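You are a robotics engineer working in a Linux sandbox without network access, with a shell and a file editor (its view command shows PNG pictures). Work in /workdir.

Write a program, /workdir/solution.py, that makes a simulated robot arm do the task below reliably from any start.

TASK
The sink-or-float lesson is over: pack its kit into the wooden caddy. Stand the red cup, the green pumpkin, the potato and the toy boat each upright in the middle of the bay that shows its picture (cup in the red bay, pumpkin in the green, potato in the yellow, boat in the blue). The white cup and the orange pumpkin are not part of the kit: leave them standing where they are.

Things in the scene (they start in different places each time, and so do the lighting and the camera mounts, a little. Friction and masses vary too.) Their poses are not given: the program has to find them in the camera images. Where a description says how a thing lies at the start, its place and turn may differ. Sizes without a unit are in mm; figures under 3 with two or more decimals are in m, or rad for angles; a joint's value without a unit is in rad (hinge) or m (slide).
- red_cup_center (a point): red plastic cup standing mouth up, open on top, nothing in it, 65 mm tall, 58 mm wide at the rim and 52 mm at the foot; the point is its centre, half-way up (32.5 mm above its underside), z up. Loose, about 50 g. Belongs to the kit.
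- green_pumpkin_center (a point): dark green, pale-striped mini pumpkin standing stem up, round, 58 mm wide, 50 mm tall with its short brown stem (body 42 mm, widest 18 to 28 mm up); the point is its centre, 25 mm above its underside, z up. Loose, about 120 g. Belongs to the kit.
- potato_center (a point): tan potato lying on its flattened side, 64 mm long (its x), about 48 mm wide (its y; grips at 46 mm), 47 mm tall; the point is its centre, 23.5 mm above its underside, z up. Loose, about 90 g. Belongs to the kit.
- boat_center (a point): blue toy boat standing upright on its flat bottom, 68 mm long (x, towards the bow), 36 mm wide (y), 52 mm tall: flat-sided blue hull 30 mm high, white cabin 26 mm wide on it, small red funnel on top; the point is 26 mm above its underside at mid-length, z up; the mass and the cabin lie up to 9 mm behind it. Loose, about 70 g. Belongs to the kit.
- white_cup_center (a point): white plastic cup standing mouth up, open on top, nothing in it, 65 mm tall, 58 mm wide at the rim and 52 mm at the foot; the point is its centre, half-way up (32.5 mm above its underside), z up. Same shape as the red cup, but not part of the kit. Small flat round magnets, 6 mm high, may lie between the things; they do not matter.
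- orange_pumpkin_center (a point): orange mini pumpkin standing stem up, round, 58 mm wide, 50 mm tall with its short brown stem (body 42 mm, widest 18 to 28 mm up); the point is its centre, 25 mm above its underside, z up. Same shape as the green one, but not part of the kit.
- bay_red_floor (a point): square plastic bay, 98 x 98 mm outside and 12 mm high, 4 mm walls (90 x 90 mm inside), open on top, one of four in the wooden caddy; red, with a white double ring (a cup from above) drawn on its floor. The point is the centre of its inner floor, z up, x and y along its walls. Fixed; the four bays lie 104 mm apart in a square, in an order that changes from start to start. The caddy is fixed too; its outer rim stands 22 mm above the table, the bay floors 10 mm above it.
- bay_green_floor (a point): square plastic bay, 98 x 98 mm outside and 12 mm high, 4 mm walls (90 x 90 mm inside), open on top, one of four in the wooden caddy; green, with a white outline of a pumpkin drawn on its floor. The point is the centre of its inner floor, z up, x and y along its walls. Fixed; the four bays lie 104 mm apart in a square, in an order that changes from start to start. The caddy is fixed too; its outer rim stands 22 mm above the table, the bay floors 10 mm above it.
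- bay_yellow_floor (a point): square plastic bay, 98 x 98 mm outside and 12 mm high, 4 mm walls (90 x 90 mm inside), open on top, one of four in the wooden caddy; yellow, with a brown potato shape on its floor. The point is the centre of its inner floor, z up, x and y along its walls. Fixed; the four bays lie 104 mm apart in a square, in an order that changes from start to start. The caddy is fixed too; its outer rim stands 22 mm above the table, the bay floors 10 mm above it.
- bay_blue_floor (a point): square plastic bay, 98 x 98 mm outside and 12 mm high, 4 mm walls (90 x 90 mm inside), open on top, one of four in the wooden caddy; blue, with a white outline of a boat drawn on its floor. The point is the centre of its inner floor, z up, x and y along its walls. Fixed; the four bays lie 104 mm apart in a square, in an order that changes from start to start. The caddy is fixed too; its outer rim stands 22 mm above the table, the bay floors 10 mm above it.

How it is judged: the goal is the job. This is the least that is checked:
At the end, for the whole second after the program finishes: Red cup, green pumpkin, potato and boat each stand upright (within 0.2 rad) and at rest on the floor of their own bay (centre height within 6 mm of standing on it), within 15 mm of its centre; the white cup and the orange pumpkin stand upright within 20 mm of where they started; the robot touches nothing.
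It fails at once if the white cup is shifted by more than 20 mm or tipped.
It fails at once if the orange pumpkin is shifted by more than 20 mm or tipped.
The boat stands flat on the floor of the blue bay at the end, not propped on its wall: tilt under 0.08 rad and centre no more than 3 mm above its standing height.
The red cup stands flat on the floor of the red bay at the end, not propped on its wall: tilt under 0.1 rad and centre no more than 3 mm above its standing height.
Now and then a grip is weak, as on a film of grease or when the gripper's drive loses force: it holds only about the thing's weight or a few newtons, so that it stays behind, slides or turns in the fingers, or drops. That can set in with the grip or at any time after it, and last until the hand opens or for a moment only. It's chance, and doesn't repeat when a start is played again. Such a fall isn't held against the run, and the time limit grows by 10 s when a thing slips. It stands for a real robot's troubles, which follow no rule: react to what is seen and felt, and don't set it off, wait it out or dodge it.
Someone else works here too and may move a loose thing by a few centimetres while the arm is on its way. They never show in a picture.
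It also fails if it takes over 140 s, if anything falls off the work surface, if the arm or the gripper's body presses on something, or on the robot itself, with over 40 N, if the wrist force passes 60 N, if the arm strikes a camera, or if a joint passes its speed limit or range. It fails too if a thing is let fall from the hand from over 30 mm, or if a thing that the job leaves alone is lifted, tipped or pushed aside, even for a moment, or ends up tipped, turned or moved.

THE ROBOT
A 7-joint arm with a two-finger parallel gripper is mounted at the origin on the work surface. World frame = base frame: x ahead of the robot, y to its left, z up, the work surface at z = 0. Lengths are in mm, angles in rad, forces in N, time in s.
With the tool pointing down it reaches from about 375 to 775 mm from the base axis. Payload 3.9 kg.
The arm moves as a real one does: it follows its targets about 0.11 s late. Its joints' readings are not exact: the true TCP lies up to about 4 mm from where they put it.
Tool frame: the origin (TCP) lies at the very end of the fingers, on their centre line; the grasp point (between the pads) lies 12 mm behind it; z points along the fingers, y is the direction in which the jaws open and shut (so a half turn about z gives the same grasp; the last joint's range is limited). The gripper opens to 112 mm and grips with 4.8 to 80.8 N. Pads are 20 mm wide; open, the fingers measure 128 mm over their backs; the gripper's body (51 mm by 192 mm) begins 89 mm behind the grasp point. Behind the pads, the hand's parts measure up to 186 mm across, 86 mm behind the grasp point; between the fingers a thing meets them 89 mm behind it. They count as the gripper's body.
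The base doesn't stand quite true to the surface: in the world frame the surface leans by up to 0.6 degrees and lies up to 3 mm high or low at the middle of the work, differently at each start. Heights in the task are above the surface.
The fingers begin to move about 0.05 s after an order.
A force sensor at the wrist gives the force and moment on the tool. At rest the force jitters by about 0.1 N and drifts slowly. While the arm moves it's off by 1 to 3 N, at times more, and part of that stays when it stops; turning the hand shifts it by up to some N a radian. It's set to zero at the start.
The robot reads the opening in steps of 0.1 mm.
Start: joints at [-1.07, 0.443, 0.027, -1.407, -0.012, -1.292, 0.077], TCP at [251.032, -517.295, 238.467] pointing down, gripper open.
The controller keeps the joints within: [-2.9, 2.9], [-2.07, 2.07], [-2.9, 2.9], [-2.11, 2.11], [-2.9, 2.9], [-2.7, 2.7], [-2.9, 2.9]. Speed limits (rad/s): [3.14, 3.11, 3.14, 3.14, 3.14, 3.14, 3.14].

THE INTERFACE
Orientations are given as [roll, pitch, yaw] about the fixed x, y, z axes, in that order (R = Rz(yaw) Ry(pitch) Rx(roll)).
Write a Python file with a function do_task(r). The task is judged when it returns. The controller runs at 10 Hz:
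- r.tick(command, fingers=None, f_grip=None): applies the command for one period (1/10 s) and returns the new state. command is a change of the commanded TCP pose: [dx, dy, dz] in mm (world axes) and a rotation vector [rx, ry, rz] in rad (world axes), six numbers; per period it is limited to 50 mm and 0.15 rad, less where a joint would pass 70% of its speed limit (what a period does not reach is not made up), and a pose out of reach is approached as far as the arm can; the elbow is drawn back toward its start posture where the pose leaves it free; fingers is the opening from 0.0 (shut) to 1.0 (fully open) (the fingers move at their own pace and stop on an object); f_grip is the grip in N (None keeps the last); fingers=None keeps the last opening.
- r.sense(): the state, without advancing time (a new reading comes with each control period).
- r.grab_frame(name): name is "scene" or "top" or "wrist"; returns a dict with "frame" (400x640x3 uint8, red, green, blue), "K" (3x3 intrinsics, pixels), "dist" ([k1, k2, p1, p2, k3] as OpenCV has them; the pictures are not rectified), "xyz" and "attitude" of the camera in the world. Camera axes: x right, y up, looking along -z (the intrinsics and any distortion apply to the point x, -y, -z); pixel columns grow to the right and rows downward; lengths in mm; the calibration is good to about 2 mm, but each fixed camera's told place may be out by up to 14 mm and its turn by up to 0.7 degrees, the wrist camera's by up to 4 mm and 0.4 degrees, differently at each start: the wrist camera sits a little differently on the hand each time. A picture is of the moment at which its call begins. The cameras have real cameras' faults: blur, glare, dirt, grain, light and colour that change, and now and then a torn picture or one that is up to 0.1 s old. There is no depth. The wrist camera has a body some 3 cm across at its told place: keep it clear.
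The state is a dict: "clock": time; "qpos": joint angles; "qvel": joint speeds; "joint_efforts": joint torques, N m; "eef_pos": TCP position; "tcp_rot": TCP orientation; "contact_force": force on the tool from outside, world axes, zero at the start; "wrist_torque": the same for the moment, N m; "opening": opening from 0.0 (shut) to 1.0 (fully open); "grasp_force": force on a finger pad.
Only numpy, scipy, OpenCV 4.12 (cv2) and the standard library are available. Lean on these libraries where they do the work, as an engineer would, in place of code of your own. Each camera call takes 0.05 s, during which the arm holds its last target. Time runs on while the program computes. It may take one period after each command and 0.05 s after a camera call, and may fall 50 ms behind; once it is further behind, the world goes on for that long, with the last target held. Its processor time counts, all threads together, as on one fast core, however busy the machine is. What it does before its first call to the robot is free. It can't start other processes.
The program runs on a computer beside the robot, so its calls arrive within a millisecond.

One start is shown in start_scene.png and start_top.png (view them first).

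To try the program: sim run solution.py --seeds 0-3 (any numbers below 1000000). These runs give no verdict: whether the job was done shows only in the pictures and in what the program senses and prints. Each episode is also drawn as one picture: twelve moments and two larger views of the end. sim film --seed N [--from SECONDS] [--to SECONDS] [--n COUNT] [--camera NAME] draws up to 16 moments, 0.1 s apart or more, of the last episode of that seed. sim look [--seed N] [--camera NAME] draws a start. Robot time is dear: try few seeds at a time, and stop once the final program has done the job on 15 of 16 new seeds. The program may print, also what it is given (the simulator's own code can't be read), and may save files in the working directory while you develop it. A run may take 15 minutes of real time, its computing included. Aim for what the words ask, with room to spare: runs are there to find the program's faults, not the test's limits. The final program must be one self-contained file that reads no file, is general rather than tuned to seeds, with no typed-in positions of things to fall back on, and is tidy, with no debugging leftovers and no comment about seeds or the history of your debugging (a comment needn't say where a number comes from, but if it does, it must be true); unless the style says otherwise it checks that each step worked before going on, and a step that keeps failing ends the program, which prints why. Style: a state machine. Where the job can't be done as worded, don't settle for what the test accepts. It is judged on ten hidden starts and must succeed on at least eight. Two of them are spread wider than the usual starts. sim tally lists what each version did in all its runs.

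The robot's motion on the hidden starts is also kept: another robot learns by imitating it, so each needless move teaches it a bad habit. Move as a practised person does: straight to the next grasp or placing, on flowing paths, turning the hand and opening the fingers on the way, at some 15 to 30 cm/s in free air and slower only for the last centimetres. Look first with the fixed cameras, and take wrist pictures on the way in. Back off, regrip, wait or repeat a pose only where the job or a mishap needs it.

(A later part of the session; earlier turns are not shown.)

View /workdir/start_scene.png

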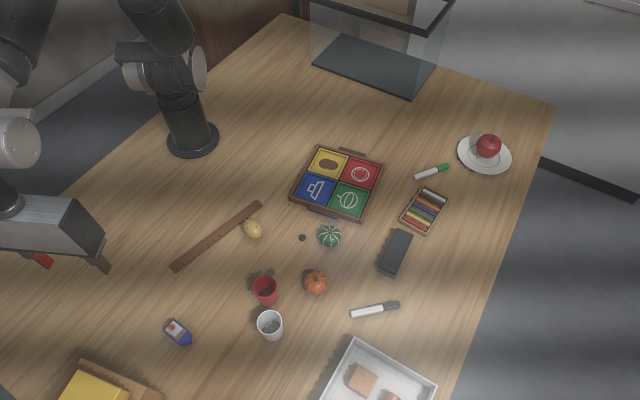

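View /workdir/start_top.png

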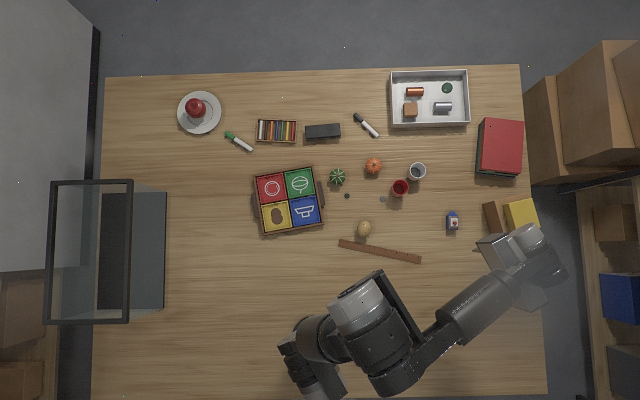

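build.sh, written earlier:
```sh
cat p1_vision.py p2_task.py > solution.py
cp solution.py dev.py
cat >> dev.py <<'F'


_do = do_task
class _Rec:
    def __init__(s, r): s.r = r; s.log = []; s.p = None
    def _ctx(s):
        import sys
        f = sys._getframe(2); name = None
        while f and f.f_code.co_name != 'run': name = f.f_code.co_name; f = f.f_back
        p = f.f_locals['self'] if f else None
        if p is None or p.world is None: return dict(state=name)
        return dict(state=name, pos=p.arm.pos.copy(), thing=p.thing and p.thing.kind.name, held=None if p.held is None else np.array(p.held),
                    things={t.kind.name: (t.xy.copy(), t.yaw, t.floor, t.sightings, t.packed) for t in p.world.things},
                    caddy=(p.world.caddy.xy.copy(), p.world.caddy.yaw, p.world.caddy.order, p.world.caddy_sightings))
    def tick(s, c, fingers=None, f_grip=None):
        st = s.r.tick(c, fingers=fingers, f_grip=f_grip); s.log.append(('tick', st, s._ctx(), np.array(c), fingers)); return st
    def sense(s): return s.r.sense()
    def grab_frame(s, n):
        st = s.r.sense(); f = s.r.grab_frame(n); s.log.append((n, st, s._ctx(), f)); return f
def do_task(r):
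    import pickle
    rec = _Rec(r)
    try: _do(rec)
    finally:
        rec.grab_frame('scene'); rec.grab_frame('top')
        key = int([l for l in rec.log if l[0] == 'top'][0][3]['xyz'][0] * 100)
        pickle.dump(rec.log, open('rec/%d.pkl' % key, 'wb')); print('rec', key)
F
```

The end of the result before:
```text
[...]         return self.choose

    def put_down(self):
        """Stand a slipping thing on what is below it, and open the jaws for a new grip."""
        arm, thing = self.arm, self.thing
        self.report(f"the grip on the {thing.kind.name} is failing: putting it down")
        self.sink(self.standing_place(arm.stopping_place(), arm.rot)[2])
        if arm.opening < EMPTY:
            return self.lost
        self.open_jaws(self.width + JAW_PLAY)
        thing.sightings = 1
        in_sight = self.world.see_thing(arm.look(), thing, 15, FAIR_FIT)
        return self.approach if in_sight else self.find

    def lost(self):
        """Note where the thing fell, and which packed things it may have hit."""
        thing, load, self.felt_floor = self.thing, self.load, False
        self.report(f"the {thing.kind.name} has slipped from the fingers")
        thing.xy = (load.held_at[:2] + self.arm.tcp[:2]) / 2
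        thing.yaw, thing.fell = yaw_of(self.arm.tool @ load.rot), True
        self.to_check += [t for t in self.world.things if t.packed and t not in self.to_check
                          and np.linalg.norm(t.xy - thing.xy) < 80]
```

```bash
cd /workdir && sed -n 850,910p solution.py; echo ......; sed -n 1198,1320p solution.py
```

```bash
cd /workdir && sim tally; cat build.sh; awk 'length>100{print FILENAME": "FNR": "length}' solution.py
```

```text
                self.sag = max(self.sag, (self.SEARCH_ROWS - row) * self.SAG_PER_PIXEL)
                self.slipped = True
            return False
        self.patch = 0.6 * self.patch + 0.4 * area[row:row + rows, column:column + columns]
        self.odd_pictures = 0
        return True

    def underside(self):
        """Points under the load and the fingertips, in the tool frame."""
        bottom = prism(footprint(self.shape), self.shape[:, 2].max() + self.sag)
        return np.vstack([finger_points(self.width), bottom])


# ------------------------------------------------------------------ the job

JAW_PLAY = 26.0                 # the jaws open this much wider than the thing they go around
RELEASE_PLAY = 10.0
EMPTY = 5.0                     # jaws closer than this hold nothing
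TOUCH_FORCE, BUMP_FORCE, TOUCH_SPEED = 4.0, 10.0, 20.0
TOUCH_RANGE = 8.0               # a floor may be this much higher or lower than expected
CENTRED = 8.0
CLEAR_HEIGHT = 110.0
# The views from which a thing is looked for, in turn: TCP height, how far the hand draws back so
# as not to hide it, its greatest twist, the radius searched, and the quality of fit wanted.
LOOKOUTS = ((CLEAR_HEIGHT, 0, WRIST_RANGE, 130, GOOD_FIT), (130, 60, WRIST_RANGE, 130, GOOD_FIT),
            (140, 70, 0.8, 160, GOOD_FIT), (200, 150, 0.0, 300, GOOD_FIT),
            (130, 70, 0.0, 130, FAIR_FIT), (CLEAR_HEIGHT, 30, 0.0, 130, FAIR_FIT))
MAX_TRIES = 9

Grip = namedtuple("Grip", "cost spin width play along lift")


class GiveUp(Exception):
    """A step cannot be done; the message says why."""


class Packer:
    """The state machine. Each state is a method that returns the next one, or None at the end.

    survey > choose > approach > grip > carry > set_down > release > choose ... > withdraw
    A slip leads to put_down or lost, any doubt to find, a thing not upright to stand_up.
    """

    def __init__(self, robot):
        self.robot, self.arm = robot, Arm(robot)
        self.world = None
        self.thing = None           # the one being packed
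        self.width = 0.0            # at which the jaws should stop on it
        self.load = None
        self.leaving = None         # the thing that the fingers are still drawing away from
        self.felt_floor = False     # the last thing set down met the floor where it should
        self.to_check = []          # packed things that a fall may have disturbed

    def run(self):
        state = self.survey
        while state:
            state = state()

    def report(self, text):
        print(f"{self.arm.state['clock']:5.1f} s  {text}")

......
        thing.yaw, thing.fell = yaw_of(self.arm.tool @ load.rot), True
        self.to_check += [t for t in self.world.things if t.packed and t not in self.to_check
                          and np.linalg.norm(t.xy - thing.xy) < 80]
        return self.find

    def find(self):
        """Look at the thing from above, and go on according to how and where it rests."""
        arm, thing = self.arm, self.thing
        self.load = None
        for _ in self.periods(5, "raising the hand"):
            if self.leaving is None or arm.tcp[2] > self.leaving.top:
                arm.jaws, self.leaving = max(arm.jaws, self.width + JAW_PLAY), None
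                if arm.pos[2] > 80:
                    break
            arm.rise(CLEAR_HEIGHT)
        guess = thing
        for height, back, most_twist, radius, wanted in LOOKOUTS[:2] if self.felt_floor else LOOKOUTS:
            twist = np.clip(self.twist(yaw_of(arm.rot), guess.xy), -most_twist, most_twist)
            rot = hand_down(bearing(guess.xy) + twist)
            lookout = np.append(guess.xy, height) - back * rot[:, 0]
            lookout[:2] *= np.clip(np.linalg.norm(lookout[:2]), 380, 740) / np.linalg.norm(lookout[:2])
            self.move(lookout, rot, height, finger_points(arm.jaws), LIFT_SPEED)
            sightings = []
            for _ in range(4):
                arm.step()
                view = arm.look()
                found, quality = self.world.search_thing(view, guess, radius)
                if quality < wanted:
                    continue
                if (view.share_in_sight(found.points()) < 0.85
                        or np.linalg.norm(found.xy - view.place[:2]) > 0.45 * view.place[2]):
                    guess = found       # worth a better view
                    break
                if any(s.roll == found.roll and np.linalg.norm(s.xy - found.xy) < 4 for s in sightings):
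                    return self.act_on(found)
                sightings.append(found)
        if self.felt_floor and self.is_well_placed(thing):
            self.report(f"the {thing.kind.name} is hard to see in its bay: going by feel")
            return self.packed
        if self.felt_floor:
            return self.approach
        raise GiveUp(f"the {thing.kind.name} cannot be found")

    def act_on(self, found):
        """Take over the pose in which the thing was found, and name the state that it calls for."""
        thing = self.thing
        thing.xy, thing.roll, thing.floor = found.xy, found.roll, found.floor
        thing.yaw += wrap(found.yaw - thing.yaw, thing.kind.yaw_period)
        thing.sightings, thing.packed = 1, False
        if self.is_well_placed(thing):
            return self.packed
        return self.stand_up if thing.roll or thing.top_is_down else self.approach

    def set_aside(self):
        """The thing in the jaws is not upright: leave it on the open table, to be stood up."""
        arm, thing = self.arm, self.thing
        if self.world.caddy.covers(thing.xy, CADDY_SIZE + 80):
            goal = self.standing_place(thing.first_seen_at, arm.rot)
            self.move(goal + TOUCH_RANGE * UP, arm.rot, goal[2] + 25, self.load.underside())
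            self.sink(goal[2])
        self.open_jaws(self.width + JAW_PLAY)
        if thing.kind.is_round:
            thing.yaw = bearing(thing.xy)
        thing.top_is_down, self.leaving = True, thing
        return self.find

    def stand_up(self):
        """Give the thing a quarter turn: grip it with the hand leaning, and lean the other way.

        Where its top does not show, each quarter turn goes the same way, until the top is up.
        """
        arm, thing, kind = self.arm, self.thing, self.thing.kind
        self.report(f"the {kind.name} is not upright: giving it a quarter turn")
        self.count_try()
        thing.top_is_down, thing.fell = False, True
        top_way = turn_z(thing.yaw) @ [0, 1 if thing.roll < 0 else -1, 0]
        hinge = np.cross(top_way, UP)
        # A cup or a boat falls the last part by itself, so the hand need not lean as far.
        lean, tip = (0.75, np.pi / 2) if kind.rolls else (0.35, 1.22)
        now = self.twist(yaw_of(arm.rot), thing.xy)
        twists = [self.twist(bearing(way), thing.xy) for way in (top_way, -top_way)]
        twist = min((t for t in twists if abs(t) < WRIST_RANGE), key=lambda t: abs(t - now))
        rot = turn_by(-lean * hinge) @ hand_down(bearing(thing.xy) + twist)
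        goal = thing.points([0, 0, -8 if kind is BOAT else 0]) + 12 * rot[:, 2]
        goal[2] = max(goal[2], thing.floor + 15)
        self.width = kind.size[0]
        arm.jaws = self.width + JAW_PLAY
        if not (self.move(goal, rot, thing.top + 15, finger_points(arm.jaws)) and self.close_jaws()):
            self.report(f"missed the {kind.name}")
            arm.jaws = self.width + JAW_PLAY
            return self.find
        self.load = load = Load(thing, arm)

        # On the way, swing the lean round to the side, where the arm reaches best.
        outward = self.twist(bearing(top_way), thing.xy)
        swing = min((s for s in np.linspace(-1.6, 1.6, 17) if abs(twist + s) < WRIST_RANGE),
                    key=lambda s: abs(s) + 3 * abs(np.cos(outward + s)))
        rot = turn_z(swing) @ turn_by(tip * hinge) @ rot
        centre_height = thing.floor - ((load.shape - load.centre) @ rot.T)[:, 2].min()
        goal = np.append(thing.xy, centre_height) - rot @ load.centre
        self.move(goal + TOUCH_RANGE * UP, rot, goal[2] + 18, load.shape, 2 * TOUCH_SPEED)
        self.sink(goal[2])
        self.open_jaws(self.width + JAW_PLAY)
        for speed in (70, 140, 190, 190):       # draw the fingers back along themselves
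            away = -speed * arm.rot[:, 2]
            arm.step(np.append(away[:2], np.zeros(3)), away[2])
        self.leaving, self.felt_floor = thing, False
        return self.find

    def withdraw(self):
        """Lift the hand clear of the caddy."""
        for _ in self.periods(5, "raising the hand"):
            if self.arm.rise(CLEAR_HEIGHT):
                break
        self.report("the kit is packed")


def do_task(r):
    try:
        Packer(r).run()
    except GiveUp as reason:
        print(f"Stopped: {reason}.")
```

```text
version 1, cap.py: 12 runs, on seeds 0-11; peak wrist force 0 N, highest fall 0 mm, largest shift of a thing to be left alone 0 mm
version 2, survey.py: 4 runs, on seeds 0-3; peak wrist force 3 N, highest fall 0 mm, largest shift of a thing to be left alone 0 mm
version 3, dev.py: 2 runs, on seeds 0-1; peak wrist force 34 N, highest fall 0 mm, largest shift of a thing to be left alone 0 mm
version 4, dev.py: 8 runs, on seeds 2-9; peak wrist force 29 N, highest fall 0 mm, largest shift of a thing to be left alone 0 mm
version 5, dev.py: 6 runs, on seeds 10-15; peak wrist force 29 N, highest fall 0 mm, largest shift of a thing to be left alone 0 mm
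version 6, devdrop.py: 2 runs, on seeds 16-17; peak wrist force 31 N, highest fall 43 mm, largest shift of a thing to be left alone 0 mm
version 7, devlay.py: 1 runs, on seeds 1; peak wrist force 25 N, highest fall 10 mm, largest shift of a thing to be left alone 0 mm
version 8, devdrop.py: 2 runs, on seeds 16-17; peak wrist force 44 N, highest fall 52 mm, largest shift of a thing to be left alone 0 mm
version 9, devdrop.py: 3 runs, on seeds 16-18; peak wrist force 62 N, highest fall 52 mm, largest shift of a thing to be left alone 0 mm
version 10, devdrop.py: 2 runs, on seeds 17-18; peak wrist force 40 N, highest fall 59 mm, largest shift of a thing to be left alone 0 mm
version 11, devlay.py: 1 runs, on seeds 19; peak wrist force 18 N, highest fall 0 mm, largest shift of a thing to be left alone 0 mm
The program as it stands hasn't run.
cp solution.py dev.py
cat >> dev.py <<'F'


_do = do_task
class _Rec:
    def __init__(s, r): s.r = r; s.log = []; s.p = None
    def _ctx(s):
        import sys
        f = sys._getframe(2); name = None
        while f and f.f_code.co_name != 'run': name = f.f_code.co_name; f = f.f_back
        p = f.f_locals['self'] if f else None
        if p is None or p.world is None: return dict(state=name)
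        return dict(state=name, pos=p.arm.pos.copy(), thing=p.thing and p.thing.kind.name, held=None if p.load is None else np.array(p.load.centre),
                    things={t.kind.name: (t.xy.copy(), t.yaw, t.floor, t.sightings, t.packed) for t in p.world.things},
                    caddy=(p.world.caddy.xy.copy(), p.world.caddy.yaw, p.world.caddy.order, p.world.caddy.sightings))
    def tick(s, c, fingers=None, f_grip=None):
        st = s.r.tick(c, fingers=fingers, f_grip=f_grip); s.log.append(('tick', st, s._ctx(), np.array(c), fingers)); return st
    def sense(s): return s.r.sense()
    def grab_frame(s, n):
        st = s.r.sense(); f = s.r.grab_frame(n); s.log.append((n, st, s._ctx(), f)); return f
def do_task(r):
    import pickle, glob, os
    rec = _Rec(r)
    try: _do(rec)
    finally:
        rec.grab_frame('wrist'); rec.grab_frame('wrist'); rec.grab_frame('scene'); rec.grab_frame('top')
        key = int([l for l in rec.log if l[0] == 'top'][0][3]['xyz'][0] * 100)
        [os.remove(f) for f in glob.glob('rec/%d_*'%key)]
        [pickle.dump(rec.log[i:i+80], open('rec/%d_%02d.pkl' % (key,i//80), 'wb')) for i in range(0,len(rec.log),80)]; print('rec', key)
F
cp dev.py devdrop.py
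cat >> devdrop.py <<'F'

# forced drops: open the jaws briefly at a given distance from the bay, hiding that from the program
import os
_DROP = eval(open('/workdir/drop.txt').read())
_carry = Packer.carry
def carry(self):
    n = self.thing.kind.name; r = self.robot; orig = _Rec.tick
    if n not in _DROP: return _carry(self)
    d = _DROP.pop(n); left = [None]; w = self.load.width
    def tick(c, fingers=None, f_grip=None):
        if left[0] is None and np.linalg.norm(self.arm.tcp[:2] - self.world.caddy.bay(self.thing.kind.bay)) < d:
            left[0] = 2; print('   [forced drop', n, self.arm.tcp.round(), ']')
        if left[0]: left[0] -= 1; fingers = (w + 4) / 112
        st = dict(orig(r, c, fingers, f_grip)); st['opening'] = min(st['opening'], w / 112)
        if left[0] == 0: del r.tick
        return st
    r.tick = tick
    return _carry(self)
carry.__name__='carry'; Packer.carry = carry
F
cp dev.py devlay.py
cat >> devlay.py <<'F'

# lay cup and boat on their sides instead of carrying them, once each
_LAY = {'red cup', 'boat'}
_grips = Packer.grips; _carry = Packer.carry
def grips(self, thing):
    g = list(_grips(self, thing))
    return [x for x in g if x.width > 60] if thing.kind is BOAT and 'boat' in _LAY else g
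def carry(self):
    t = self.thing; arm = self.arm
    if t.kind.name not in _LAY: return _carry(self)
    _LAY.discard(t.kind.name)
    sgn = 1 if (arm.rot[:2, 0] @ t.xy) > 0 else -1
    rot = turn_by(sgn * 0.95 * arm.rot[:, 1]) @ arm.rot
    if rot[:2, 2] @ t.xy < 0: rot = turn_by(-sgn * 0.95 * arm.rot[:, 1]) @ arm.rot
    down = -((self.load.shape - self.load.centre) @ rot.T)[:, 2].min()
    goal = np.append(t.xy, down + 12) - rot @ self.load.centre
    self.move(goal, rot, goal[2] + 20, self.load.shape)
    arm.step(); self.open_jaws(self.width + 26); print('   [laid down', t.kind.name, ']')
    for i in range(5): arm.step()
    for c in (.3, .6, .8, .8):
        a = -arm.rot[:, 2] * c * 240; arm.step(np.append(a[:2], np.zeros(3)), a[2])
    return self.find
Packer.grips = grips; Packer.carry = carry
F
solution.py: 248: 101
solution.py: 508: 102
solution.py: 735: 102
solution.py: 937: 102
solution.py: 938: 103
solution.py: 974: 102
solution.py: 983: 102
solution.py: 1122: 102
solution.py: 1214: 102
solution.py: 1218: 103
solution.py: 1231: 104
solution.py: 1285: 101
```

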